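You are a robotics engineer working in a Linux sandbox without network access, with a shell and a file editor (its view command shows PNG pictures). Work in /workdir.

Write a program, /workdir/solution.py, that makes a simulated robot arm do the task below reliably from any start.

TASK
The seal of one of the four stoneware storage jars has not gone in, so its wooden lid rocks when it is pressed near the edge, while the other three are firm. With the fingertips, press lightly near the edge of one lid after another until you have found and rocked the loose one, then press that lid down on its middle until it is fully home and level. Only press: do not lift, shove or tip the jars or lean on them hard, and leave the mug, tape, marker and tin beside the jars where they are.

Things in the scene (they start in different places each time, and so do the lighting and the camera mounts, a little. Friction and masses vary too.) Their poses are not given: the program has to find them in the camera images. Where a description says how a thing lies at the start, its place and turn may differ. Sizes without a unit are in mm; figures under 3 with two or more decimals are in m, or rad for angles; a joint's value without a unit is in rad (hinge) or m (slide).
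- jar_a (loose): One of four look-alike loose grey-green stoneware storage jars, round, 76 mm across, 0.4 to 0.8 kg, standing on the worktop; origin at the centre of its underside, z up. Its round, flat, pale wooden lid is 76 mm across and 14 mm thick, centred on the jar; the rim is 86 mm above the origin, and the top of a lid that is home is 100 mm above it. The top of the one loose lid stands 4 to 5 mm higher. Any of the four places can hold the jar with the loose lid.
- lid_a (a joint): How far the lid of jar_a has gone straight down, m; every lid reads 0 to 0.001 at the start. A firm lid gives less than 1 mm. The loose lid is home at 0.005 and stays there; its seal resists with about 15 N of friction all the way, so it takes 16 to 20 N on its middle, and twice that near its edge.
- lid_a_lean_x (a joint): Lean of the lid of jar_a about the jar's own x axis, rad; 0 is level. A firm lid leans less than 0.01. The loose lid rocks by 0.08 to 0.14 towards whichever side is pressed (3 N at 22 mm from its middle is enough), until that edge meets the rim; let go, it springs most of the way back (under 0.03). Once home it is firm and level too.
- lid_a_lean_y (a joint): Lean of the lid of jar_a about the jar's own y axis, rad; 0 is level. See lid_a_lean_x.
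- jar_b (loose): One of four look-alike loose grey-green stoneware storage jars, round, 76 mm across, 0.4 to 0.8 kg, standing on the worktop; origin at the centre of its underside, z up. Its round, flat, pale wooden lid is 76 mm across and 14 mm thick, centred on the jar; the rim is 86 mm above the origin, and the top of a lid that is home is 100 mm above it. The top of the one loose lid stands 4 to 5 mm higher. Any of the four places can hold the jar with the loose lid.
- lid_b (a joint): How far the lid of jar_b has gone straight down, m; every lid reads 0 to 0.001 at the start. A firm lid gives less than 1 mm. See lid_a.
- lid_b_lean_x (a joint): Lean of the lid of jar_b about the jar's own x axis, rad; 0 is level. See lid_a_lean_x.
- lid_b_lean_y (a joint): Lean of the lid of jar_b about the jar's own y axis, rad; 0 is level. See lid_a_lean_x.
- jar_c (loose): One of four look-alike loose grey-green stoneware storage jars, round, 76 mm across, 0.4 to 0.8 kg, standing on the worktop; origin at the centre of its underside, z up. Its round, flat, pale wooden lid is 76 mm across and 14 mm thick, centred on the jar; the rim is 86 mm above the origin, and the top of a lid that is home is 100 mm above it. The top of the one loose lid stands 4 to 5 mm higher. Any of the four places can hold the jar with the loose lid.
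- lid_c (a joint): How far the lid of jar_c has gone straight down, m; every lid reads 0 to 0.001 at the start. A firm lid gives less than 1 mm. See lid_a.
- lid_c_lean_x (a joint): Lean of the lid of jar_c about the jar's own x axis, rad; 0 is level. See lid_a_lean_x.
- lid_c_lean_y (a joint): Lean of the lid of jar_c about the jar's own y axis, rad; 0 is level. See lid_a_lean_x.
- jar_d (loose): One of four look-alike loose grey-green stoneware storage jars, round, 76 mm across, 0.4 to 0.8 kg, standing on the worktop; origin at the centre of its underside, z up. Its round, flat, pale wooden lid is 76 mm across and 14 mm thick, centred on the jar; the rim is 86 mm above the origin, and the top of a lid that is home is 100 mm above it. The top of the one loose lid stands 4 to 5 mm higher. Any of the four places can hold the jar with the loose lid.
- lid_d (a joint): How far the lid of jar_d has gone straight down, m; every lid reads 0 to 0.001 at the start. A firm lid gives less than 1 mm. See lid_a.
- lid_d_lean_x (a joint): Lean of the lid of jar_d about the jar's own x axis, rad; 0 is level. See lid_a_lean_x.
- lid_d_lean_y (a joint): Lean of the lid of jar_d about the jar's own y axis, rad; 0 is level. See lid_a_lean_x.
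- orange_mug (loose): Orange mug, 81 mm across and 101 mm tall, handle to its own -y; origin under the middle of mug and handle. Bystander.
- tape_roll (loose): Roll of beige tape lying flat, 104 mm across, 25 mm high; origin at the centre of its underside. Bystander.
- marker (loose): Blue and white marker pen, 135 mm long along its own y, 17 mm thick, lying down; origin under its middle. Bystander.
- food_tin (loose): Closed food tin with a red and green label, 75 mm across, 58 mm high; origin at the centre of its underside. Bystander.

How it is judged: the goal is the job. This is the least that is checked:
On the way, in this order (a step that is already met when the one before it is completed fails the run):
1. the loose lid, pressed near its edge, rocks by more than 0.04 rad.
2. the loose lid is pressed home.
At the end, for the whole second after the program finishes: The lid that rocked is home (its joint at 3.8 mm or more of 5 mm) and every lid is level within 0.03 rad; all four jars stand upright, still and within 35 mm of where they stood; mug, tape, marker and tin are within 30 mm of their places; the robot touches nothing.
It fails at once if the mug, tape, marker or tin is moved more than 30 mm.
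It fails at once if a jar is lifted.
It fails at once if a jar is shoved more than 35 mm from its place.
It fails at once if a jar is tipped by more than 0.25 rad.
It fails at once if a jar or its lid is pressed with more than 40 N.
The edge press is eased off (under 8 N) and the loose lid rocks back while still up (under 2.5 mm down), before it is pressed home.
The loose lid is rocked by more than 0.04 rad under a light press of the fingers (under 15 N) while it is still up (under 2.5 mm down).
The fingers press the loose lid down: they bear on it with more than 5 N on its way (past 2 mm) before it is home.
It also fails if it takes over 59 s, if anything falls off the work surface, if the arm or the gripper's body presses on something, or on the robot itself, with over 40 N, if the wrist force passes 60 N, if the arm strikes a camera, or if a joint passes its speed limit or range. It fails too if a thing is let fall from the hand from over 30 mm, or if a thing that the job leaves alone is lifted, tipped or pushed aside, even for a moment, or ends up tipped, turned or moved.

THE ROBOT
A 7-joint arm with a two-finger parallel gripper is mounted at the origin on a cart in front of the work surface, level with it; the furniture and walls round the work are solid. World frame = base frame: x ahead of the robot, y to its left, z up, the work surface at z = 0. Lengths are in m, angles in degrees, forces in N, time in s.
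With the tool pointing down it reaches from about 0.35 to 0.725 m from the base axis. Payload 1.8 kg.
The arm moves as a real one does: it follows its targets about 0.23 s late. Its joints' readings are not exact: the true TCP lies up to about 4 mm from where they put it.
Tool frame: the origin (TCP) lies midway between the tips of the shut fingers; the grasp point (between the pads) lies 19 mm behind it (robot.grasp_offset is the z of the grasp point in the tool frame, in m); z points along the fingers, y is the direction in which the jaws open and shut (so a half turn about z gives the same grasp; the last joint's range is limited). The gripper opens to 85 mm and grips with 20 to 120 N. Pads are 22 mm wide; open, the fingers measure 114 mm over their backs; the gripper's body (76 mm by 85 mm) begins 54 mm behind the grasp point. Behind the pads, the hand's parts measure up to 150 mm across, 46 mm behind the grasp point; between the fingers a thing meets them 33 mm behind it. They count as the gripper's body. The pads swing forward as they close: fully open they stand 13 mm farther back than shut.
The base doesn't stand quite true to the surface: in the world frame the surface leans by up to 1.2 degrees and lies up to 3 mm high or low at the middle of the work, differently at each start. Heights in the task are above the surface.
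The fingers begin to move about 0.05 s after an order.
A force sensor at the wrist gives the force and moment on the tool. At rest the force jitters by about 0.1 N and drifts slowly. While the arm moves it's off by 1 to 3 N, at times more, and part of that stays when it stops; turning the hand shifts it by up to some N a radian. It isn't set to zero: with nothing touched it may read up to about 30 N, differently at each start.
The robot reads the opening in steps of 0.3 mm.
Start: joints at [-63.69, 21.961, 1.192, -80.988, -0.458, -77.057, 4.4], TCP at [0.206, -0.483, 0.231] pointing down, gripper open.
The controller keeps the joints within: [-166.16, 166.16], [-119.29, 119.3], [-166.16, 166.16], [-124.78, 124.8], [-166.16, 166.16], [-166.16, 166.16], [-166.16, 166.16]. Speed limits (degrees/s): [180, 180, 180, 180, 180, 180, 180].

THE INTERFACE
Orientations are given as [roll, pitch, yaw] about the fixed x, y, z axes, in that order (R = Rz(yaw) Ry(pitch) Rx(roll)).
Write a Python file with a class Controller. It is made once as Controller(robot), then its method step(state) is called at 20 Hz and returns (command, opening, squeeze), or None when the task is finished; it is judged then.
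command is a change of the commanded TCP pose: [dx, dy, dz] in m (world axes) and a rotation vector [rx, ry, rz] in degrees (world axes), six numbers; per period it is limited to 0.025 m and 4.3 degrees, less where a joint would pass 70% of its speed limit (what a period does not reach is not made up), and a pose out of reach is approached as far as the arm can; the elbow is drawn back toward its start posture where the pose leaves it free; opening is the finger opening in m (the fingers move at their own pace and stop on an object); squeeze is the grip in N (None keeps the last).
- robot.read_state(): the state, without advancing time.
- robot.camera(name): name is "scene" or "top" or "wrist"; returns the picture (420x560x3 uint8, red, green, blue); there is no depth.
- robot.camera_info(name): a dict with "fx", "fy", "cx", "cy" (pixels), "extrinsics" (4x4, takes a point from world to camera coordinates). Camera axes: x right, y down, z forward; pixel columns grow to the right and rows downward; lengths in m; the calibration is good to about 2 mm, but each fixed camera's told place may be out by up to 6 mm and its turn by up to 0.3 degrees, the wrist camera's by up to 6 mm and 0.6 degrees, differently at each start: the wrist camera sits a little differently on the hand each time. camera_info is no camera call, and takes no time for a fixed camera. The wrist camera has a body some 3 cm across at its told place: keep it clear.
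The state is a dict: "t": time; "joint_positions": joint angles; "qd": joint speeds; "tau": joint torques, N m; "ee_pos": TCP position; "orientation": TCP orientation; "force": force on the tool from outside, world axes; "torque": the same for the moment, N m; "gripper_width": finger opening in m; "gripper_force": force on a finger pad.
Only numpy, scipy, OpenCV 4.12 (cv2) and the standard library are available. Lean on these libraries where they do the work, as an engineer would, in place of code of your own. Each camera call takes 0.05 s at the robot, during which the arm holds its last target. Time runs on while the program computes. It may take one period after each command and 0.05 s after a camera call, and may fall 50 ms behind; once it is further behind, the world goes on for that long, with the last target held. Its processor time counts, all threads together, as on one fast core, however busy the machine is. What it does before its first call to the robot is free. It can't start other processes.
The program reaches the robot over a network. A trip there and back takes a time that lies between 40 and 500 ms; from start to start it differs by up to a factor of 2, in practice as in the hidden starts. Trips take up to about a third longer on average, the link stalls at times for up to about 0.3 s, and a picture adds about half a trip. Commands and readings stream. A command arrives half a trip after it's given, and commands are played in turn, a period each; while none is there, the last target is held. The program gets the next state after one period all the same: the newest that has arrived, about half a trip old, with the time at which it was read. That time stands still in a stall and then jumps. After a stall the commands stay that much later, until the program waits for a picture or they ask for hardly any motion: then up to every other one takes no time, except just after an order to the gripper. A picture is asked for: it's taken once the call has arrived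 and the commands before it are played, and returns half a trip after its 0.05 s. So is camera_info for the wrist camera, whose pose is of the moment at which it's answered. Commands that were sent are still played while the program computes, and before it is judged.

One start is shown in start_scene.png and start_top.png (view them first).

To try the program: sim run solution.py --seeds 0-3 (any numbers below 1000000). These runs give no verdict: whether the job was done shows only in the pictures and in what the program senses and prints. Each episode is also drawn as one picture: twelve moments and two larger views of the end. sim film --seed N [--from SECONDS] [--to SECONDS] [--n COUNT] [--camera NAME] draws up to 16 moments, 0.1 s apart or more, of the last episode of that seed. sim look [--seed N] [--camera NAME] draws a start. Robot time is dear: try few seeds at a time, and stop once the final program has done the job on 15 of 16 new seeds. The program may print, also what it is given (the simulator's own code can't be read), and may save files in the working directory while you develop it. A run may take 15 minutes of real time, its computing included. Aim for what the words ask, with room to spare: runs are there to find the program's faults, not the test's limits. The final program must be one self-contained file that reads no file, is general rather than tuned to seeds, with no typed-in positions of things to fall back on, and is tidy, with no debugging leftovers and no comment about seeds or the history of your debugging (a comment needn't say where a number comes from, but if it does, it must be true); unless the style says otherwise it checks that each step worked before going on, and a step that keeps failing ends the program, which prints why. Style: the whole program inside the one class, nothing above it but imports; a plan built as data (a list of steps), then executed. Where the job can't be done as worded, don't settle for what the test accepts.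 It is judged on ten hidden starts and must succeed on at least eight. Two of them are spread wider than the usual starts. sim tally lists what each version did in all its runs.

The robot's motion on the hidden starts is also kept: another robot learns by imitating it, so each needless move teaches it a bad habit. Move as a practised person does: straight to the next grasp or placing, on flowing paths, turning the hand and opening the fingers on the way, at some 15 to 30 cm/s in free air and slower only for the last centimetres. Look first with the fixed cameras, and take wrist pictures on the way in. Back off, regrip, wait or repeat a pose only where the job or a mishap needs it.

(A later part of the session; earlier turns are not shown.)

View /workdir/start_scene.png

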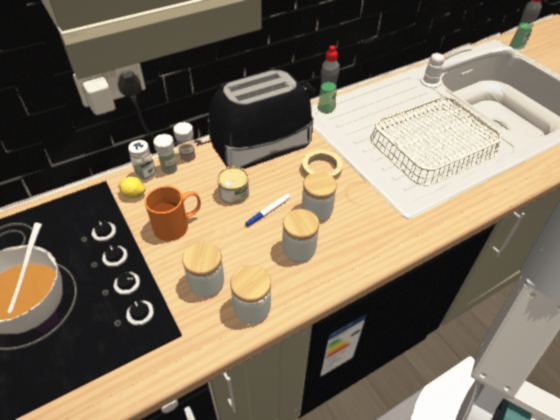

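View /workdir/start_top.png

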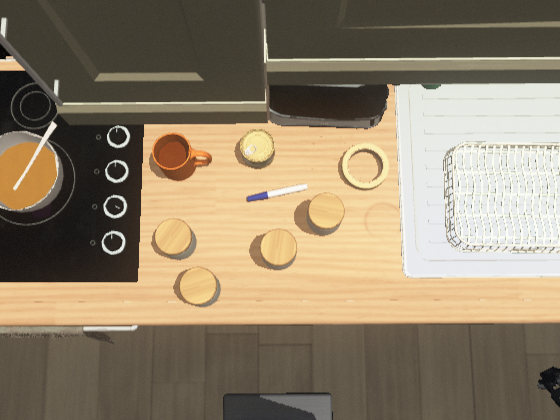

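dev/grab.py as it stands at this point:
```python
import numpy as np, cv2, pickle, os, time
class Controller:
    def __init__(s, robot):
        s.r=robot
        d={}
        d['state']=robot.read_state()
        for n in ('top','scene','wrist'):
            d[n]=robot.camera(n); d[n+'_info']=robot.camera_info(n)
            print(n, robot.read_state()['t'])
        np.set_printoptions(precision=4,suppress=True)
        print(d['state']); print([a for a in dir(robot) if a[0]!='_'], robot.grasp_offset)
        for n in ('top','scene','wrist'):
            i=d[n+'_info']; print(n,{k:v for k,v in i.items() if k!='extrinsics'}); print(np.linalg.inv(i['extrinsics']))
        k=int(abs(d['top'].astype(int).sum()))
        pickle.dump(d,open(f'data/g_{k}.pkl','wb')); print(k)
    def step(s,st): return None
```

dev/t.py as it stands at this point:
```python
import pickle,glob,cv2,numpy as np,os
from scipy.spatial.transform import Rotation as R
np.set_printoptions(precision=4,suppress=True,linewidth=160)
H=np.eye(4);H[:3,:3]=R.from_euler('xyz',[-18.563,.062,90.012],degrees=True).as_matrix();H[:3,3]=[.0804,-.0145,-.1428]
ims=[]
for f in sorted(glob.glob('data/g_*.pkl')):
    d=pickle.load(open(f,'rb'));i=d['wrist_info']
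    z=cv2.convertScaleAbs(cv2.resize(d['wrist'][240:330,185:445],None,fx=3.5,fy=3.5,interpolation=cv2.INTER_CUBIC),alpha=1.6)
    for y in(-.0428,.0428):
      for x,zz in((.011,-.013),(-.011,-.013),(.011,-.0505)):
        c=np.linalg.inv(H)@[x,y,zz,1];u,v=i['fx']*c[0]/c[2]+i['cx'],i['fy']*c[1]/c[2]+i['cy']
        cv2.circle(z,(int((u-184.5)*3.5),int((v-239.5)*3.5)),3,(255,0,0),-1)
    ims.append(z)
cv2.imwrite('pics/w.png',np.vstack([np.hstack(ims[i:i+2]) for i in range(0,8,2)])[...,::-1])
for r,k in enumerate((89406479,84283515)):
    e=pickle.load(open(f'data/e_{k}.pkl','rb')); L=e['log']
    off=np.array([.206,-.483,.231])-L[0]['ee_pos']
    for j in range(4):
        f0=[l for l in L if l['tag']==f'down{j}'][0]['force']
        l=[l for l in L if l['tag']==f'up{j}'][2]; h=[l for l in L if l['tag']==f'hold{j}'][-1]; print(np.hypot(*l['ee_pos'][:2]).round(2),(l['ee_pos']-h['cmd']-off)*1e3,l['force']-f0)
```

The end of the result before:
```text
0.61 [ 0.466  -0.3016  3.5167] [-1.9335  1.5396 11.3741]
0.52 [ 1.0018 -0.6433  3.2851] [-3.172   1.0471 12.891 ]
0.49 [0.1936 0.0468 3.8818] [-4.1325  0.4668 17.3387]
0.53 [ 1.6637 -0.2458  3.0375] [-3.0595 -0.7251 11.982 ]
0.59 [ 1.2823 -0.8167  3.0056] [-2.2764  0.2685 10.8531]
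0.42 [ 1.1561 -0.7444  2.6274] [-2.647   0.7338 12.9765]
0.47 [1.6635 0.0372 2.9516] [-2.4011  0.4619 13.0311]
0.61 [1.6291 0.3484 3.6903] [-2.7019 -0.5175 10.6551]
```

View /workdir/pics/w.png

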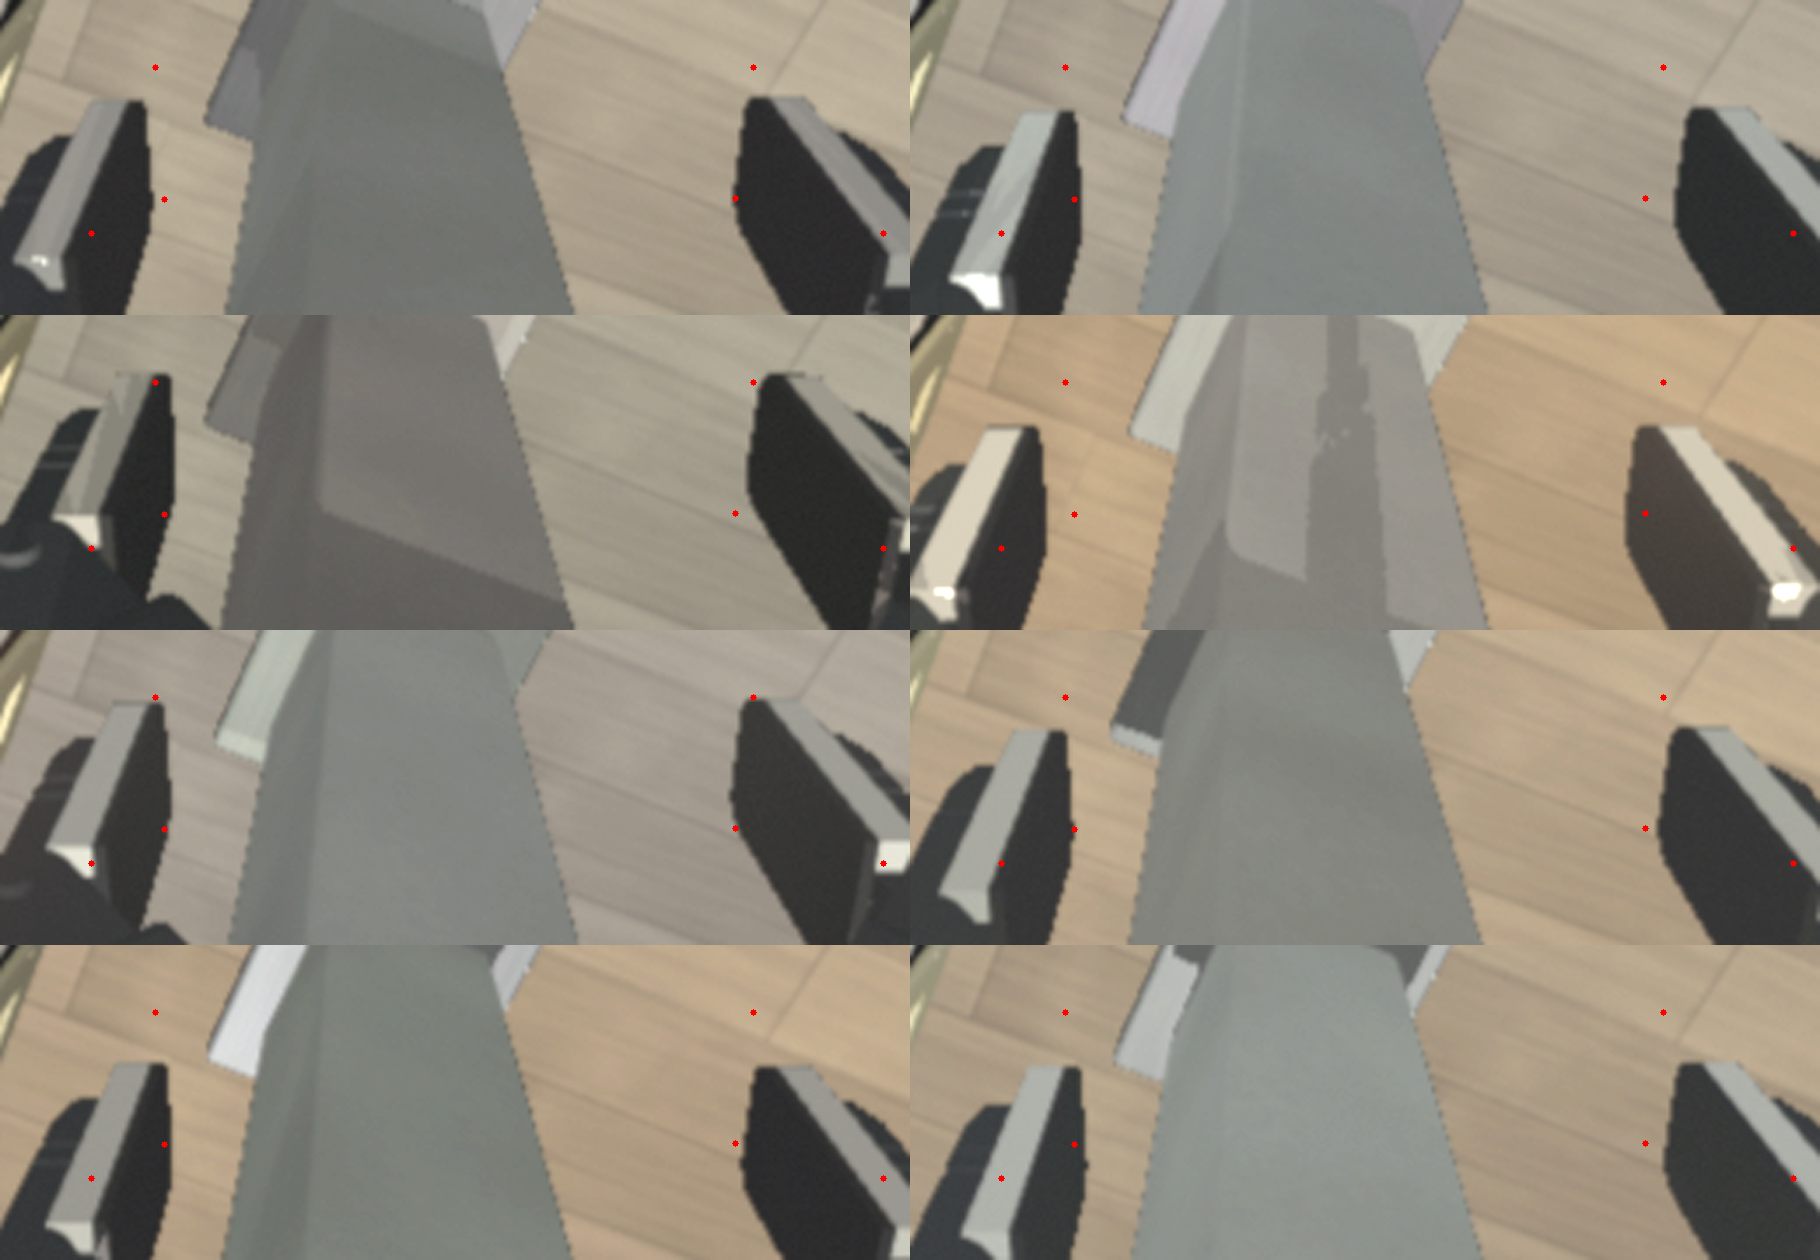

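```bash
cd /workdir; cat > solution.py <<'E'
import itertools
from types import SimpleNamespace

import cv2
import numpy as np
from scipy.interpolate import BPoly
from scipy.spatial.transform import Rotation


class Controller:
    """Finds the loose lid by feel and presses it home with the shut fingertips.

    The top camera finds the four lids, and a wrist picture on the way down to each one places it
    relative to the fingertips. Under a light press at the edge a firm lid stiffens at once, while
    the loose one first gives softly for some millimetres. Units are m, s, N and rad.
    """

    class StepFailed(Exception):
        """A step did not have the effect it should have had."""

    # Robot
    PERIOD = 0.05
    START_POSITION = (0.206, -0.483, 0.231)     # the commanded pose, to which the commands add up
    START_YAW = np.radians(-66.86)
    PRESS_YAW = np.radians(-90.0)               # thin side of the fingertips towards the robot
    SQUEEZE = 60.0
    TIP_HALF_THICKNESS = 0.006
    TIP_MARK = (0.009, 0.0, 0.0)                # end of the slit between the pads, tool frame
    WRIST_HEIGHT = 0.40                         # from the TCP to the wrist
    WRIST_MAX_X = 0.58                          # keeps the wrist clear of the wall cupboards
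    CONTACT_STIFFNESS = 12000.0                 # force per read travel on something firm

    # Lids
    LID_COUNT = 4
    LID_RADIUS = 0.038
    LID_THICKNESS = 0.014
    LID_TOP = 0.100
    EDGE_OFFSET = 0.028

    # Motion
    UP = np.array([0.0, 0.0, 1.0])
    TRAVEL_SPEED = 0.26
    APPROACH_SPEED = 0.05
    TOUCH_SPEED = 0.008
    ACCELERATION = 0.7
    HOVER_HEIGHT = 0.148
    PICTURE_FLOOR = 0.126

    # Pressing
    TOUCH_LEAD = 0.0030                         # how far the target runs ahead in a light press
    TOUCH_FORCE = 4.5
    ROCKING_FORCE = 0.6                         # least resistance of a lid while it rocks
    SEAT_FORCES = (27.0, 32.0)                  # first and second try
    SEAT_TRAVEL = 0.003                         # least travel of a lid that has gone home

    TRIES = 2
    TIME_LIMIT = 54.0

    def __init__(self, robot):
        self.robot = robot
        self.state = None
        self.fresh = True
        self.target = np.array(self.START_POSITION)
        self.attitude = Rotation.from_euler("xyz", [np.pi, 0.0, self.START_YAW])
        self.wrist_camera = None
        self.top_camera_error = np.zeros(3)
        self.height_error = None
        self.lids = []
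        self.commands = self.run()

    def step(self, state):
        self.fresh = self.state is None or state["t"] > self.state["t"]
        self.state = state
        command = next(self.commands, None)
        return None if command is None else (command, 0.0, self.SQUEEZE)

    # ------------------------------------------------------------------ plan

    def run(self):
        try:
            yield from self.execute([(self.survey, None, None)])
            yield from self.execute(self.build_plan())
            if not any(lid.home for lid in self.lids):
                raise self.StepFailed("none of the lids rocked")
            print("Done: the loose lid is home.")
        except self.StepFailed as reason:
            print(f"Stopped: {reason}.")
        yield from self.withdraw()

    def build_plan(self):
        """List of steps (action, lid, condition); a step is skipped unless its condition holds."""
        def searching(_):
            return not any(lid.home for lid in self.lids)

        def rocked(lid):
            return lid.rocked

        plan = []
        for lid in self.lids:
            plan += [(self.approach, lid, searching),
                     (self.press_edge, lid, searching),
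                     (self.press_home, lid, rocked)]
        return plan

    def execute(self, plan):
        for action, lid, condition in plan:
            if condition and not condition(lid):
                continue
            name = action.__name__ + (f" of lid {lid.number}" if lid else "")
            for attempt in range(self.TRIES):
                if self.state["t"] > self.TIME_LIMIT:
                    raise self.StepFailed(f"no time left for {name}")
                try:
                    yield from action(lid, attempt)
                    break
                except self.StepFailed as reason:
                    print(f"{name} failed: {reason}")
            else:
                raise self.StepFailed(f"{name} kept failing")

    # ----------------------------------------------------------------- steps

    def survey(self, _, attempt):
        """Find the lids from above and put them in the order of the shortest round."""
        if attempt:
            yield self.move_to(self.target)
        self.wrist_camera = self.wrist_camera_on_hand()
        centres = self.find_lids(self.robot.camera("top"), self.robot.camera_info("top"))
        order = min(itertools.permutations(centres), key=lambda stops: np.linalg.norm(
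            np.diff([self.target, *stops], axis=0), axis=1).sum())
        self.lids = [SimpleNamespace(number=i + 1, from_above=centre, centre=centre, seen_top=None,
                                     lean=self.lean_for(centre), rocked=False, home=False)
                     for i, centre in enumerate(order)]

    def approach(self, lid, attempt):
        """Swing over to the lid's near edge and measure the lid on the way down."""
        lid.centre = lid.from_above + self.top_camera_error
        hover = np.append(self.edge_point(lid)[:2], self.HOVER_HEIGHT)
        attitude = (Rotation.from_euler("y", -lid.lean)
                    * Rotation.from_euler("xyz", [np.pi, 0.0, self.PRESS_YAW]))
        rise = max(0.0, self.HOVER_HEIGHT + 0.01 - self.target[2])
        yield from self.glide([self.target + rise * self.UP, hover + 0.02 * self.UP, hover],
                              self.TRAVEL_SPEED, self.APPROACH_SPEED, attitude)
        deadline = self.state["t"] + 2.0
        while np.linalg.norm((self.position - hover)[:2]) > 0.004:
            if self.state["t"] > deadline:
                raise self.StepFailed("the hand did not arrive above the lid")
            yield self.lower(min(self.APPROACH_SPEED * self.PERIOD,
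                                 self.target[2] - self.PICTURE_FLOOR))
        self.measure_lid(lid)

    def press_edge(self, lid, attempt):
        """Press lightly near the edge, note whether the lid rocked, and ease off."""
        margin = 0.011 if self.height_error is None else 0.008
        start = self.edge_point(lid) + margin * self.UP
        yield from self.glide([np.append(start[:2], max(start[2], self.target[2] - 0.008)), start],
                              self.APPROACH_SPEED, self.TOUCH_SPEED)
        heights, forces = yield from self.touch(lid.centre[2] - 0.014)
        yield self.move_to(np.append(self.target[:2], heights[-1] + 0.004))

        stop = heights[-1] + (forces[-1] - self.TOUCH_FORCE) / self.CONTACT_STIFFNESS
        above = heights - stop
        free = forces[(above > 0.005) & (above < 0.010)]
        giving = forces[(above > 0.0007) & (above < 0.0019)]
        lid.centre[2] = stop + 0.004
        if not len(free) or not len(giving):
            raise self.StepFailed("too few force readings before the lid stiffened")
        resistance = giving.mean() - np.median(free)
        lid.rocked = resistance > self.ROCKING_FORCE
        if not lid.rocked:
            self.height_error = stop - lid.seen_top
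        print(f"Lid {lid.number} {'rocks' if lid.rocked else 'is firm'}: "
              f"{resistance:.1f} N before it stiffens.")

    def press_home(self, lid, attempt):
        """Hop to the middle of the lid and press until it has sunk and goes no further."""
        # A leaning hand touches with the near side of its tips, so that side goes to the middle.
        shift = self.TIP_HALF_THICKNESS * min(1.0, lid.lean / 0.035)
        start = lid.centre + [shift, 0.0, 0.004]
        crest = start[2] + 0.010
        yield from self.glide([np.append(self.target[:2], crest), np.append(start[:2], crest), start],
                              0.10, self.TOUCH_SPEED)
        heights, forces = yield from self.touch(lid.centre[2] - 0.012)
        zero = self.force - forces[-1]
        top = heights[-1] + forces[-1] / self.CONTACT_STIFFNESS

        wanted = self.SEAT_FORCES[attempt]
        deadline = self.state["t"] + 6.0
        loaded = []
        stopped = False
        while not stopped and self.state["t"] < deadline:
            force = self.force - zero
            if self.fresh and force > wanted - 3.0:
                loaded.append(self.position[2] + force / self.CONTACT_STIFFNESS)
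                stopped = len(loaded) >= 5 and loaded[-5] - loaded[-1] < 0.0001
            speed = np.clip(0.0007 * (wanted - force), -0.02, 0.010) if self.fresh else 0.0
            yield self.lower(speed * self.PERIOD)
        if not stopped:
            raise self.StepFailed("the lid did not come to a firm stop")
        travel = top - loaded[-1]
        if travel < self.SEAT_TRAVEL:
            raise self.StepFailed(f"the lid sank only {travel * 1000:.1f} mm")
        lid.home = True
        print(f"Lid {lid.number} sank {travel * 1000:.1f} mm and is firm under {force:.0f} N.")

    def withdraw(self):
        """Lift the hand clear of the lids."""
        if self.target[2] < self.HOVER_HEIGHT:
            yield from self.glide([np.append(self.target[:2], self.HOVER_HEIGHT)], 0.15, 0.0)
        deadline = self.state["t"] + 1.5
        while self.position[2] < self.PICTURE_FLOOR and self.state["t"] < deadline:
            yield self.move_to(self.target)

    # ---------------------------------------------------------------- motion

    @property
    def position(self):
        return np.asarray(self.state["ee_pos"])

    @property
    def force(self):
        return self.state["force"][2]

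    def edge_point(self, lid):
        return lid.centre - [self.EDGE_OFFSET, 0.0, 0.0]

    def lean_for(self, centre):
        """Angle by which the hand leans back at a far lid, away from the wall cupboards."""
        return np.arcsin(max(0.0, centre[0] - self.WRIST_MAX_X) / self.WRIST_HEIGHT)

    def move_to(self, position, attitude=None):
        """The command that takes the target to this pose."""
        attitude = self.attitude if attitude is None else attitude
        turn = (attitude * self.attitude.inv()).as_rotvec(degrees=True)
        command = np.concatenate([position - self.target, turn])
        self.target, self.attitude = np.array(position), attitude
        return command

    def lower(self, distance):
        return self.move_to(self.target - distance * self.UP)

    def glide(self, controls, speed, end_speed, attitude=None):
        """Follow the Bezier curve from the target through these control points, turning on the way."""
        points = BPoly(np.array([self.target, *controls])[:, None], [0, 1])(np.linspace(0, 1, 200))
        pieces = np.linalg.norm(np.diff(points, axis=0), axis=1)
        along = np.cumsum(pieces) - pieces / 2
        speeds = np.minimum(speed, np.sqrt(np.minimum(
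            self.APPROACH_SPEED ** 2 + 2 * self.ACCELERATION * along,
            end_speed ** 2 + 2 * self.ACCELERATION * (pieces.sum() - along))) + 1e-6)
        times = np.append(0.0, np.cumsum(pieces / speeds))
        first = self.attitude
        turn = np.zeros(3) if attitude is None else (attitude * first.inv()).as_rotvec()
        count = int(np.ceil(max(times[-1] / self.PERIOD, np.linalg.norm(turn) / 0.03, 1)))
        for share in np.arange(1, count + 1) / count:
            position = np.array([np.interp(share * times[-1], times, axis) for axis in points.T])
            turned = Rotation.from_rotvec(turn * share ** 2 * (3 - 2 * share))
            yield self.move_to(position, turned * first)

    def touch(self, floor):
        """Sink until the tips bear lightly; returns the heights and the forces felt on the way.

        The target stays only a little ahead of the hand and rests while the link stalls, which
        bounds the force however late the readings are.
        """
        heights, forces = [], []
        zero = self.force
        deadline = self.state["t"] + 7.0
        while self.position[2] > floor and self.state["t"] < deadline:
            if not self.fresh:
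                yield self.lower(0.0)
                continue
            height = self.position[2]
            heights.append(height)
            forces.append(self.force)
            free = [f for h, f in zip(heights, forces) if h > height + 0.005]
            if free:
                zero = np.median(free[-7:])
            if self.force - zero > self.TOUCH_FORCE:
                return np.array(heights), np.array(forces) - zero
            speed = self.TOUCH_SPEED * (1.0 if height - self.target[2] < self.TOUCH_LEAD else 0.25)
            yield self.lower(speed * self.PERIOD)
        raise self.StepFailed("the fingertips did not meet the lid")

    # ---------------------------------------------------------------- vision

    @staticmethod
    def project(camera, points):
        matrix = np.asarray(camera["extrinsics"], np.float32)
        seen = np.asarray(points, np.float32) @ matrix[:3, :3].T + matrix[:3, 3]
        return (np.float32(camera["fx"]) * seen[..., 0] / seen[..., 2] + np.float32(camera["cx"]),
                np.float32(camera["fy"]) * seen[..., 1] / seen[..., 2] + np.float32(camera["cy"]))

    def sample(self, image, camera, points):
        return cv2.remap(image, *self.project(camera, points), cv2.INTER_LINEAR,
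                         borderMode=cv2.BORDER_REPLICATE)

    @staticmethod
    def circle(count):
        angles = np.linspace(0, 2 * np.pi, count, endpoint=False)
        return np.stack([np.cos(angles), np.sin(angles), np.zeros(count)], axis=1)

    @staticmethod
    def log_brightness(image):
        return np.log(cv2.cvtColor(image, cv2.COLOR_RGB2GRAY).astype(np.float32) + 8)

    @staticmethod
    def hand_pose(state):
        pose = np.eye(4)
        pose[:3, :3] = Rotation.from_euler("xyz", state["orientation"], degrees=True).as_matrix()
        pose[:3, 3] = state["ee_pos"]
        return pose

    def wrist_camera_on_hand(self):
        """The told wrist camera, with extrinsics from the tool frame. The arm must be at rest."""
        camera = self.robot.camera_info("wrist")
        return dict(camera, extrinsics=camera["extrinsics"] @ self.hand_pose(self.robot.read_state()))

    def find_lids(self, image, camera):
        """Centres of the lid-sized discs that are brighter than their outline all the way round."""
        cell = 0.0015
        x, y = np.meshgrid(np.arange(0.26, 0.80, cell), np.arange(-0.42, 0.42, cell), indexing="ij")
        plane = np.stack([x, y, np.full_like(x, self.LID_TOP)], axis=-1)
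        view = self.sample(self.log_brightness(image), camera, plane)
        size = view.shape[::-1]
        middle = (np.array(size) - 1) / 2
        directions = self.circle(40)[:, :2]
        score = np.zeros_like(view)
        for direction in directions:
            inside, outline = (cv2.getRectSubPix(view, size, tuple(middle + direction * radius / cell))
                               for radius in (self.LID_RADIUS - 0.004, self.LID_RADIUS))
            score += np.clip((inside - outline) / 0.06, -1, 1) / len(directions)
        score = cv2.GaussianBlur(score, (0, 0), 0.7)
        centres = []
        for _ in range(self.LID_COUNT):
            _, best, _, (column, row) = cv2.minMaxLoc(score)
            if best < 0.7:
                raise self.StepFailed(f"only {len(centres)} lids can be seen")
            centres.append(plane[row, column])
            cv2.circle(score, (column, row), int(1.6 * self.LID_RADIUS / cell), 0.0, -1)
        return centres

    def measure_lid(self, lid):
        """Place the lid's top relative to the fingertips, from a wrist picture."""
        before = self.hand_pose(self.state)
        image = self.robot.camera("wrist")
        pose = self.hand_pose(self.robot.read_state())
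        # The hand is still sinking: the picture falls between the two readings.
        pose[:3, 3] += 0.35 * (before - pose)[:3, 3]
        camera = self.align_with_fingertips(image)
        camera["extrinsics"] = camera["extrinsics"] @ np.linalg.inv(pose)
        centre = self.fit_lid(image, camera, lid.centre)
        self.top_camera_error[:2] = (centre - lid.from_above)[:2]
        lid.seen_top = centre[2]
        lid.centre = centre + (self.height_error or 0.0) * self.UP

    def align_with_fingertips(self, image):
        """The wrist camera, shifted so that the end of the slit between the pads is where it is seen."""
        camera = dict(self.wrist_camera, extrinsics=self.wrist_camera["extrinsics"].copy())
        (u, u_root), (v, v_root) = self.project(camera, [self.TIP_MARK, (0.011, 0.0, -0.03)])
        reach, above, below = 26, 6, 22
        rows, columns = np.mgrid[-reach - above:reach + below, -reach - 15:reach + 16]
        upright = cv2.remap(self.log_brightness(image),
                            np.float32(u + columns + rows * (u_root - u) / (v_root - v)),
                            np.float32(v + rows), cv2.INTER_LINEAR)
        upright = cv2.blur(upright, (5, 1))
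        slit = np.minimum(upright[:, :-14], upright[:, 14:]) - upright[:, 7:-7]
        column = slit[above + reach:].clip(0).sum(axis=0).argmax()
        line = np.clip(slit[:, column] / max(np.percentile(slit[:, column], 85), 0.15), 0, 1)
        starts = np.correlate(line, np.r_[np.full(above, -1 / above), np.full(below, 1 / below)])
        if starts.max() < 0.5:
            raise self.StepFailed("the fingertips cannot be seen")
        down = starts.argmax() - reach - 0.5
        across = columns[0, column + 7] + down * (u_root - u) / (v_root - v)
        ray = np.array([(u + across - camera["cx"]) / camera["fx"],
                        (v + down - camera["cy"]) / camera["fy"], 1.0])
        told = (camera["extrinsics"] @ np.append(self.TIP_MARK, 1.0))[:3]
        camera["extrinsics"][:3, 3] += ray * np.linalg.norm(told) / np.linalg.norm(ray) - told
        return camera

    def fit_lid(self, image, camera, guess):
        """Centre of the lid's top: where its outline has wood inside and an edge all the way round."""
        colour = np.log(cv2.GaussianBlur(image, (0, 0), 0.7).astype(np.float32) + 8)
        features = cv2.merge([colour[..., 1], colour[..., 0] - colour[..., 2]])
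        eye = np.linalg.inv(camera["extrinsics"])[:3, 3]
        directions = self.circle(64)
        # Where the side of the lid faces the camera, the outline is its lower edge.
        facing = directions @ (eye - guess) > self.LID_RADIUS
        outline = self.LID_RADIUS * directions - np.outer(facing, self.LID_THICKNESS * self.UP)
        sight = (eye - guess) / (eye - guess)[2]
        axes = np.array([[1.0, 0.0, 0.0], [0.0, 1.0, 0.0], sight])
        centre = guess
        for spacing, counts, gap in (((0.002, 0.002, 0.005), (10, 10, 3), 0.0018),
                                     ((0.0005, 0.0005, 0.0012), (4, 4, 5), 0.0008)):
            grid = np.meshgrid(*(s * np.arange(-n, n + 1) for s, n in zip(spacing, counts)))
            candidates = centre + np.stack(grid, axis=-1).reshape(-1, 3) @ axes
            inside, outside = (self.sample(features, camera, np.float32(candidates)[:, None]
                                           + np.float32(outline + side * gap * directions))
                               for side in (-1, 1))
            change = np.abs(inside - outside)
            edge = change[..., 0] + 2 * change[..., 1]
            scores = ((inside[..., 1] > 0.2) * edge / (edge + 0.12)).mean(axis=1)
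            centre = candidates[scores.argmax()]
        if scores.max() < 0.3:
            raise self.StepFailed("the lid cannot be seen from the wrist")
        return centre
E
cat > dev/mk.py <<'E'
src=open('solution.py').read()
src=src.replace("        if scores.max() < 0.3:","        self.dbg.append(dict(im=image,cam=camera,centre=centre,guess=guess,score=scores.max(),outline=outline,t=self.state['t'],st=self.state,st2=self.robot.read_state())); print('  fit',np.round(centre*1e3,1),'d',np.round((centre-guess)*1e3,1),'score %.2f'%scores.max())\n        if scores.max() < 0.3:")
src=src.replace("            if best < 0.7:","            print('  ring %.2f'%best,end='')\n            if best < 0.7:")
src=src.replace("        ray = np.array([(u + across","        print('  tip %.1f %.1f q %.2f'%(across,down,starts.max()),end='')\n        ray = np.array([(u + across")
src=src.replace("        above = heights - stop","        print('  stop %.1f stop-est %.1f'%(stop*1e3,(stop-lid.centre[2])*1e3),'lean %.1f'%np.degrees(lid.lean), 'xyerr',np.round((self.position-self.edge_point(lid))[:2]*1e3,1))\n        above = heights - stop")
src=src.replace("class Controller:","class Base:")
src+='''
import pickle,time
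class Controller(Base):
    def __init__(s,r):
        s.dbg=[];s.log=[];s.tag='';super().__init__(r)
    def find_lids(s,im,c):
        s.top=(im,c); r=super().find_lids(im,c); print(); return r
    def approach(s,l,a): s.tag=f'go{l.number}'; return super().approach(l,a)
    def press_edge(s,l,a): s.tag=f'edge{l.number}'; return super().press_edge(l,a)
    def press_home(s,l,a): s.tag=f'home{l.number}'; return super().press_home(l,a)
    def withdraw(s): s.tag='out'; return super().withdraw()
    def step(s,st):
        r=super().step(st); s.log.append(dict(st,cmd=s.target.copy(),tag=s.tag))
        if r is None:
            im=s.robot.camera('scene')
            k=int(s.top[0].astype(int).sum()); pickle.dump(dict(log=s.log,dbg=s.dbg,top=s.top,end=(im,s.robot.camera_info('scene')),lids=[vars(l) for l in s.lids]),open(f'data/r_{k}.pkl','wb')); print(k)
        return r
'''
open('dev/logged.py','w').write(src)
E
python3 dev/mk.py
cat > dev/off.py <<'E'
import sys,pickle,glob,time,numpy as np,cv2
sys.path[:0]=['dev']; import logged
np.set_printoptions(precision=1,suppress=True)
c=logged.Controller(type('R',(),{'read_state':lambda s:None})()); c.state={'t':0}
for f in glob.glob('data/g_*'):
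    d=pickle.load(open(f,'rb')); t=time.process_time(); c.find_lids(d['top'],d['top_info'])
print(time.process_time()-t)
for k in (89406479,84283515):
    e=pickle.load(open(f'data/e_{k}.pkl','rb'))
    for n,(tag,im,i,s) in enumerate(e['pics']):
        if n%3==2: continue
        t=time.process_time()
        P=c.hand_pose(s); c.wrist_camera=dict(i,extrinsics=i['extrinsics']@P)
        cam=c.align_with_fingertips(im); cam['extrinsics']=cam['extrinsics']@np.linalg.inv(P)
        c.fit_lid(im,cam,e['jars'][n//3]); 
        if n%3: print('     z',s['ee_pos'][2]*1e3,time.process_time()-t)
E
python3 dev/off.py
```

```text
  ring 0.94  ring 0.91  ring 0.90  ring 0.88
  ring 0.93  ring 0.93  ring 0.89  ring 0.86
  ring 0.95  ring 0.93  ring 0.93  ring 0.91
  ring 0.95  ring 0.93  ring 0.93  ring 0.92
  ring 0.98  ring 0.98  ring 0.97  ring 0.94
  ring 0.95  ring 0.95  ring 0.92  ring 0.88
  ring 0.97  ring 0.95  ring 0.94  ring 0.87
  ring 0.95  ring 0.94  ring 0.92  ring 0.91
0.050672113000000074
  tip 5.4 10.5 q 0.93  fit [ 588.5 -213.3   90. ] d [ -3.5   1.2 -10. ] score 0.68
  tip 5.2 9.5 q 0.91  fit [ 587.9 -213.3   92.4] d [-4.1  1.2 -7.6] score 0.49
     z 97.88432261167137 0.052722241999999975
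  tip 5.4 10.5 q 0.92  fit [541.6 -78.3  91.2] d [-2.4  2.7 -8.8] score 0.65
  tip 5.2 9.5 q 0.88  fit [541.3 -79.4  95. ] d [-2.7  1.6 -5. ] score 0.49
     z 99.43447050188433 0.04737078199999978
  tip 5.4 10.5 q 0.95  fit [505.8 103.9  93.8] d [-3.7  1.9 -6.2] score 0.69
  tip 5.2 9.5 q 0.89  fit [506.1 103.6  97.4] d [-3.4  1.6 -2.6] score 0.53
     z 100.94554243123025 0.05458966899999984
  tip 4.7 7.5 q 0.76  fit [512.9 213.3 103.6] d [-5.6  0.3  3.6] score 0.72
  tip 5.2 9.5 q 0.92  fit [515.1 211.6 107.4] d [-3.4 -1.4  7.4] score 0.54
     z 103.96821368920821 0.04737236599999983
  tip -8.3 7.5 q 0.85  fit [ 597.  -142.4   93.6] d [ 2.  -5.9 -6.4] score 0.76
  tip -8.1 8.5 q 0.81  fit [ 598.8 -143.6   98.6] d [ 3.8 -7.1 -1.4] score 0.59
     z 98.54193803402643 0.04916024600000002
  tip -8.3 7.5 q 0.84  fit [ 427.4 -119.4   92.4] d [ 1.9 -6.9 -7.6] score 0.75
  tip -8.1 8.5 q 0.83  fit [ 429.6 -119.9   92.4] d [ 4.1 -7.4 -7.6] score 0.62
     z 101.12829660245158 0.05134444099999991
  tip -8.3 7.5 q 0.78  fit [486.3 132.6  91.2] d [ 3.8 -6.9 -8.8] score 0.71
  tip -8.1 8.5 q 0.86  fit [488.5 133.4  91.2] d [ 6.  -6.1 -8.8] score 0.65
     z 99.66498784823347 0.04461766299999992
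  tip -8.3 7.5 q 0.84  fit [602.7 233.7  90. ] d [  4.7  -6.3 -10. ] score 0.81
  tip -8.1 8.5 q 0.86  fit [604.4 233.2  90. ] d [  6.4  -6.8 -10. ] score 0.73
     z 97.41314317047348 0.05057892200000014
```

```bash
cd /workdir; python3 - <<'E'
s=open('solution.py').read()
s=s.replace("[self.TIP_MARK, (0.011, 0.0, -0.03)])","self.TIP_MARK - np.outer([0.0, 0.03], self.UP))")
s=s.replace("""        column = slit[above + reach:].clip(0).sum(axis=0).argmax()
        line = np.clip(slit[:, column] / max(np.percentile(slit[:, column], 85), 0.15), 0, 1)
""","""        column = slit[above + reach:].clip(0).sum(axis=0).argmax()
        near = slice(max(0, column - 3), column + 4)
        line = slit[:, near].max(axis=1)
        line = np.clip(line / max(0.6 * np.percentile(line, 85), 0.15), 0, 1)
""")
s=s.replace("""        down = starts.argmax() - reach - 0.5
""","""        end = starts.argmax() + above
        column = near.start + slit[end:end + 8, near].sum(axis=0).argmax()
        down = rows[end, 0]
""")
open('solution.py','w').write(s)
E
python3 dev/mk.py; cat >> dev/off.py <<'E'
ims=[]
for d in c.dbg:
    u,v=c.project(d['cam'],d['centre']+d['outline']); u0,v0=int(u.mean())-75,int(v.mean())-75
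    z=cv2.resize(d['im'][v0:v0+150,u0:u0+150],None,fx=3,fy=3,interpolation=cv2.INTER_CUBIC)
    for a,b in zip(u,v): cv2.circle(z,(int((a-u0+.5)*3),int((b-v0+.5)*3)),1,(0,0,255),-1)
    ims.append(z)
cv2.imwrite('pics/w.png',np.vstack([np.hstack(ims[i:i+4]) for i in range(0,16,4)])[...,::-1])
E
python3 dev/off.py | tail -24
```

View /workdir/pics/w.png

```text
  tip 4.9 10.0 q 0.97  fit [ 588.  -212.8   90. ] d [ -4.    1.7 -10. ] score 0.68
  tip 4.9 10.0 q 0.92  fit [ 587.9 -213.9   92.6] d [-4.1  0.6 -7.4] score 0.49
     z 97.88432261167137 0.05067430099999992
  tip 4.9 10.0 q 0.97  fit [541.6 -77.8  91.2] d [-2.4  3.2 -8.8] score 0.65
  tip 4.9 10.0 q 0.89  fit [541.6 -79.2  93.8] d [-2.4  1.8 -6.2] score 0.49
     z 99.43447050188433 0.058447283000000017
  tip 5.1 11.0 q 0.99  fit [505.8 103.9  93.8] d [-3.7  1.9 -6.2] score 0.69
  tip 4.9 10.0 q 0.91  fit [505.5 103.8  96.2] d [-4.   1.8 -3.8] score 0.53
     z 100.94554243123025 0.0572388880000001
  tip 3.0 5.0 q 0.90  fit [510.7 214.8 102.6] d [-7.8  1.8  2.6] score 0.72
  tip 4.9 10.0 q 0.96  fit [515.1 211.1 107.4] d [-3.4 -1.9  7.4] score 0.54
     z 103.96821368920821 0.05719495899999982
  tip -6.5 8.0 q 0.96  fit [ 598.  -142.    93.8] d [ 3.  -5.5 -6.2] score 0.76
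  tip -6.5 8.0 q 0.93  fit [ 599.8 -143.1   98.6] d [ 4.8 -6.6 -1.4] score 0.59
     z 98.54193803402643 0.04983174300000037
  tip -6.5 8.0 q 0.97  fit [ 428.3 -119.4   92.4] d [ 2.8 -6.9 -7.6] score 0.75
  tip -6.5 8.0 q 0.97  fit [ 430.2 -119.7   93.6] d [ 4.7 -7.2 -6.4] score 0.62
     z 101.12829660245158 0.05526337100000012
  tip -6.5 8.0 q 0.88  fit [487.2 133.1  91.2] d [ 4.7 -6.4 -8.8] score 0.71
  tip -6.3 9.0 q 0.99  fit [489.4 133.4  91.2] d [ 6.9 -6.1 -8.8] score 0.65
     z 99.66498784823347 0.04376406800000021
  tip -6.5 8.0 q 0.94  fit [603.7 233.7  90. ] d [  5.7  -6.3 -10. ] score 0.81
  tip -6.3 9.0 q 0.99  fit [605.3 233.2  90. ] d [  7.3  -6.8 -10. ] score 0.73
     z 97.41314317047348 0.039864144000000046
```

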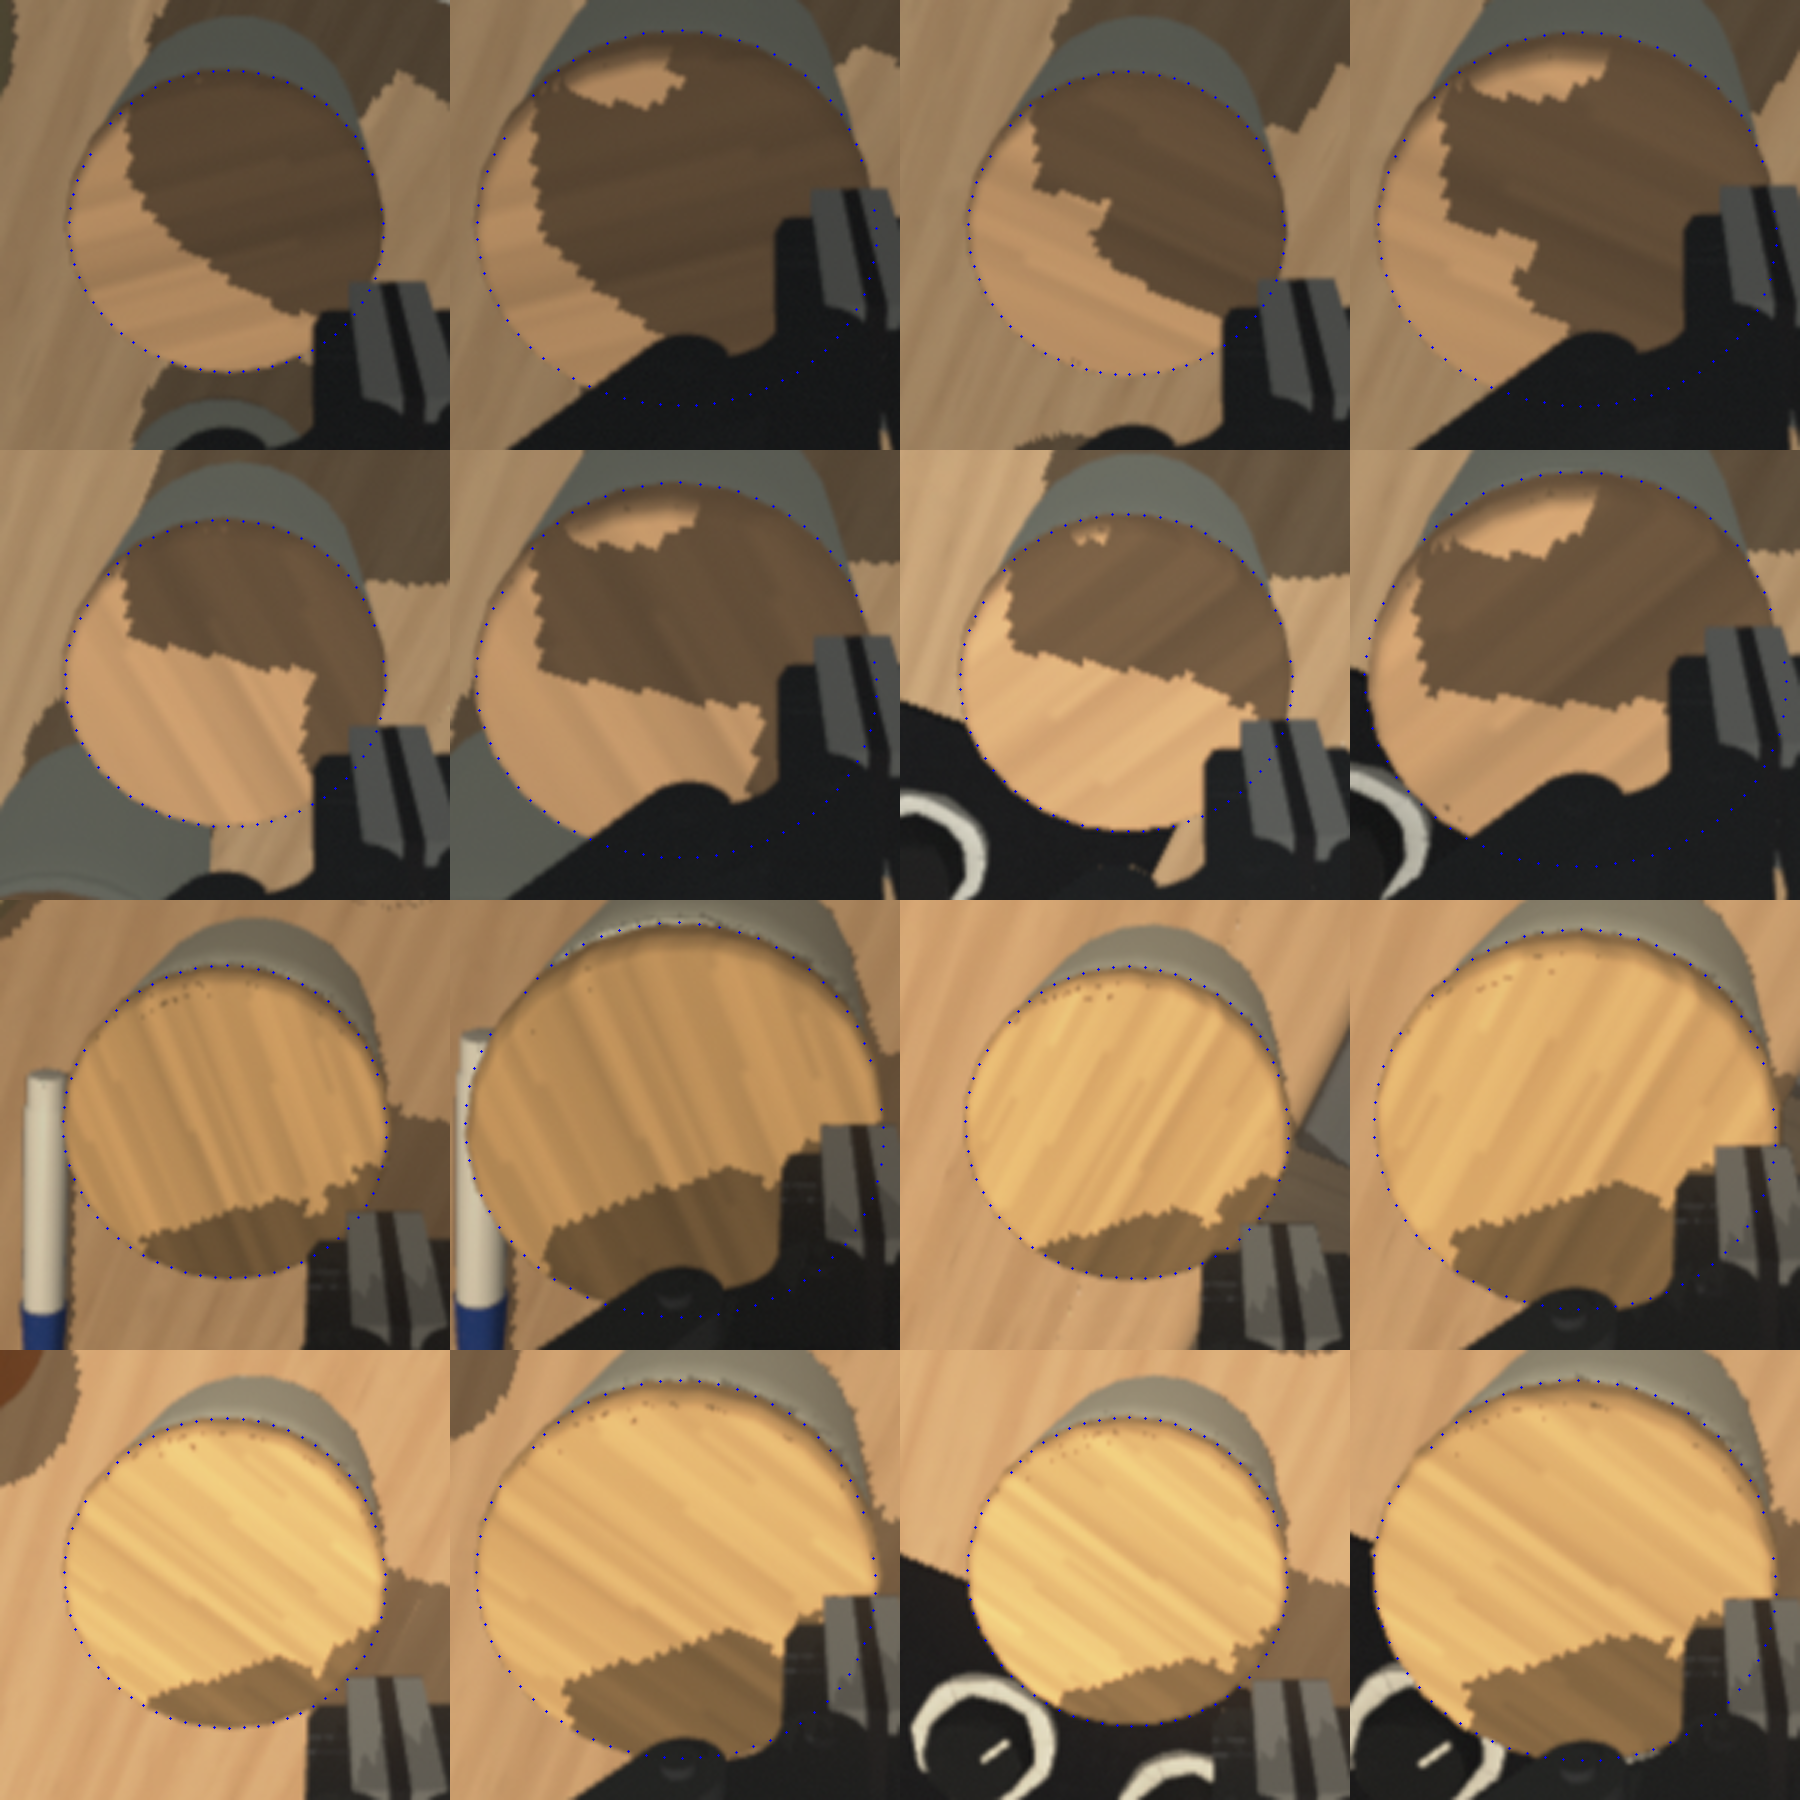

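```bash
cd /workdir; python3 - <<'E'
s=open('solution.py').read()
s=s.replace("""        line = slit[:, near].max(axis=1)
""","""        shade = upright[:, 7:-7][:, near].min(axis=1)
        line = slit[:, near].max(axis=1) * (shade < np.median(shade[above + reach:]) + 0.4)
""")
s=s.replace("""        # Where the side of the lid faces the camera, the outline is its lower edge.
""","""        # The outline is the lid's lower edge on the camera's side, its rounded upper edge elsewhere.
""")
s=s.replace("""        outline = self.LID_RADIUS * directions - np.outer(facing, self.LID_THICKNESS * self.UP)
""","""        outline = ((self.LID_RADIUS - 0.0006) * directions
                   - np.outer(np.where(facing, self.LID_THICKNESS, 0.003), self.UP))
""")
open('solution.py','w').write(s)
E
python3 dev/mk.py; python3 dev/off.py | tail -24; sim run dev/logged.py --seeds 2-5
```

```text
  tip 5.1 11.0 q 1.00  fit [ 589.7 -215.8   97.4] d [-2.3 -1.3 -2.6] score 0.69
  tip 5.1 11.0 q 1.00  fit [ 589.3 -216.6   98.6] d [-2.7 -2.1 -1.4] score 0.49
     z 97.88432261167137 0.04548169400000002
  tip 5.1 11.0 q 1.00  fit [543.  -81.4  99.8] d [-1.  -0.4 -0.2] score 0.66
  tip 5.1 11.0 q 1.00  fit [543. -82. 100.] d [-1. -1.  0.] score 0.49
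     z 99.43447050188433 0.04718727300000003
  tip 5.1 11.0 q 1.00  fit [507.3 100.9 102.4] d [-2.2 -1.1  2.4] score 0.70
  tip 5.1 11.0 q 1.00  fit [506.8 101.  102.4] d [-2.7 -1.   2.4] score 0.54
     z 100.94554243123025 0.047298764999999854
  tip 5.1 11.0 q 1.00  fit [513.9 210.3 108.8] d [-4.6 -2.7  8.8] score 0.72
  tip 5.1 11.0 q 1.00  fit [515.8 208.6 112.4] d [-2.7 -4.4 12.4] score 0.53
     z 103.96821368920821 0.049149747999999605
  tip -6.5 8.0 q 0.99  fit [ 598.6 -144.6  101.2] d [ 3.6 -8.1  1.2] score 0.76
  tip -6.3 9.0 q 1.00  fit [ 600.4 -145.2  103.6] d [ 5.4 -8.7  3.6] score 0.59
     z 98.54193803402643 0.047539054000000025
  tip -6.5 8.0 q 0.99  fit [ 428.4 -120.9   98.8] d [ 2.9 -8.4 -1.2] score 0.75
  tip -6.3 9.0 q 1.00  fit [ 430.4 -121.8   98.8] d [ 4.9 -9.3 -1.2] score 0.62
     z 101.12829660245158 0.04790344199999996
  tip -6.5 8.0 q 0.99  fit [487.9 130.7  98.6] d [ 5.4 -8.8 -1.4] score 0.72
  tip -6.3 9.0 q 1.00  fit [489.6 132.2  96.4] d [ 7.1 -7.3 -3.6] score 0.64
     z 99.66498784823347 0.06205361499999995
  tip -6.5 8.0 q 0.99  fit [604.3 231.7  97.4] d [ 6.3 -8.3 -2.6] score 0.80
  tip -6.3 9.0 q 1.00  fit [606.  231.4  96.2] d [ 8.  -8.6 -3.8] score 0.73
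     z 97.41314317047348 0.045400580999999995
seed 2: ran (14.36 s)
  peaks (forces smoothed over 0.04 s; joint_speed as a share of its limit): {'wrist_N': 32.3, 'joint_speed': 0.27}
  printed:
      ring 0.98  ring 0.98  ring 0.97  ring 0.94
      tip 3.3 12.0 q 1.00  fit [ 522.2 -146.8   90. ] d [ -3.3  -4.3 -10. ] score 0.78
      stop 95.5 stop-est 5.5 lean 0.0 xyerr [0.1 0.2]
    Lid 1 is firm: 0.1 N before it stiffens.
      tip 3.3 12.0 q 1.00  fit [475.  -36.9  95. ] d [-2.2  1.9 -5. ] score 0.64
      stop 98.3 stop-est -2.2 lean 0.0 xyerr [ 0.5 -0.2]
    Lid 2 rocks: 2.2 N before it stiffens.
    Lid 2 sank 3.1 mm and is firm under 30 N.
    Done: the loose lid is home.
    88746514
seed 3: ran (18.03 s, 0.11 s of it while the program computed)
  peaks (forces smoothed over 0.04 s; joint_speed as a share of its limit): {'wrist_N': 34.35, 'joint_speed': 0.28}
  printed:
      ring 0.97  ring 0.95  ring 0.94  ring 0.87
      tip 2.2 6.0 q 1.00  fit [ 481.  -153.6   92.4] d [ 0.5 -0.6 -7.6] score 0.68
      stop 92.7 stop-est 0.3 lean 0.0 xyerr [0.2 0.2]
    Lid 1 is firm: -0.2 N before it stiffens.
      tip 2.2 6.0 q 1.00  fit [445.7  -7.3  96.2] d [ 0.7  2.2 -3.8] score 0.64
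      stop 94.3 stop-est -2.2 lean 0.0 xyerr [ 0.1 -0.2]
    Lid 2 rocks: 1.9 N before it stiffens.
    press_home of lid 2 failed: the lid sank only 2.9 mm
    press_home of lid 2 failed: the lid sank only -1.8 mm
    Stopped: press_home of lid 2 kept failing.
    86332431
seed 4: ran (13.54 s)
  peaks (forces smoothed over 0.04 s; joint_speed as a share of its limit): {'wrist_N': 27.81, 'joint_speed': 0.29}
  printed:
      ring 0.93  ring 0.93  ring 0.89  ring 0.86
      tip 0.8 -1.0 q 1.00  fit [ 437.2 -199.4   97.4] d [ 6.2 -2.9 -2.6] score 0.72
      stop 104.2 stop-est 6.8 lean 0.0 xyerr [0.2 0.2]
    Lid 1 is firm: 0.2 N before it stiffens.
      tip 0.6 -2.0 q 0.99  fit [ 528.  -145.5  102.4] d [-0.7  1.4  2.4] score 0.63
      stop 104.0 stop-est -5.2 lean 0.0 xyerr [ 0.6 -0.3]
    Lid 2 rocks: 2.1 N before it stiffens.
    Lid 2 sank 3.5 mm and is firm under 27 N.
    Done: the loose lid is home.
    86008822
seed 5: ran (14.62 s)
  peaks (forces smoothed over 0.04 s; joint_speed as a share of its limit): {'wrist_N': 29.64, 'joint_speed': 0.29}
  printed:
      ring 0.95  ring 0.93  ring 0.92  ring 0.91
      tip 4.2 -4.0 q 1.00  fit [ 458.1 -125.8   90. ] d [  3.1  -4.3 -10. ] score 0.68
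      stop 95.7 stop-est 5.7 lean 0.0 xyerr [0.2 0.2]
    Lid 1 is firm: 0.2 N before it stiffens.
      tip 4.0 -5.0 q 1.00  fit [550.9 -33.   96. ] d [-1.8  1.2 -4. ] score 0.61
      stop 98.4 stop-est -3.3 lean 0.0 xyerr [-0.1 -0. ]
    Lid 2 rocks: 1.9 N before it stiffens.
    Lid 2 sank 3.1 mm and is firm under 28 N.
    Done: the loose lid is home.
    84031861
seed 2 drawn, picture: /workdir/pics/film_14_2.png
seed 3 drawn, picture: /workdir/pics/film_14_3.png
seed 4 drawn, picture: /workdir/pics/film_14_4.png
seed 5 drawn, picture: /workdir/pics/film_14_5.png
4 run
```

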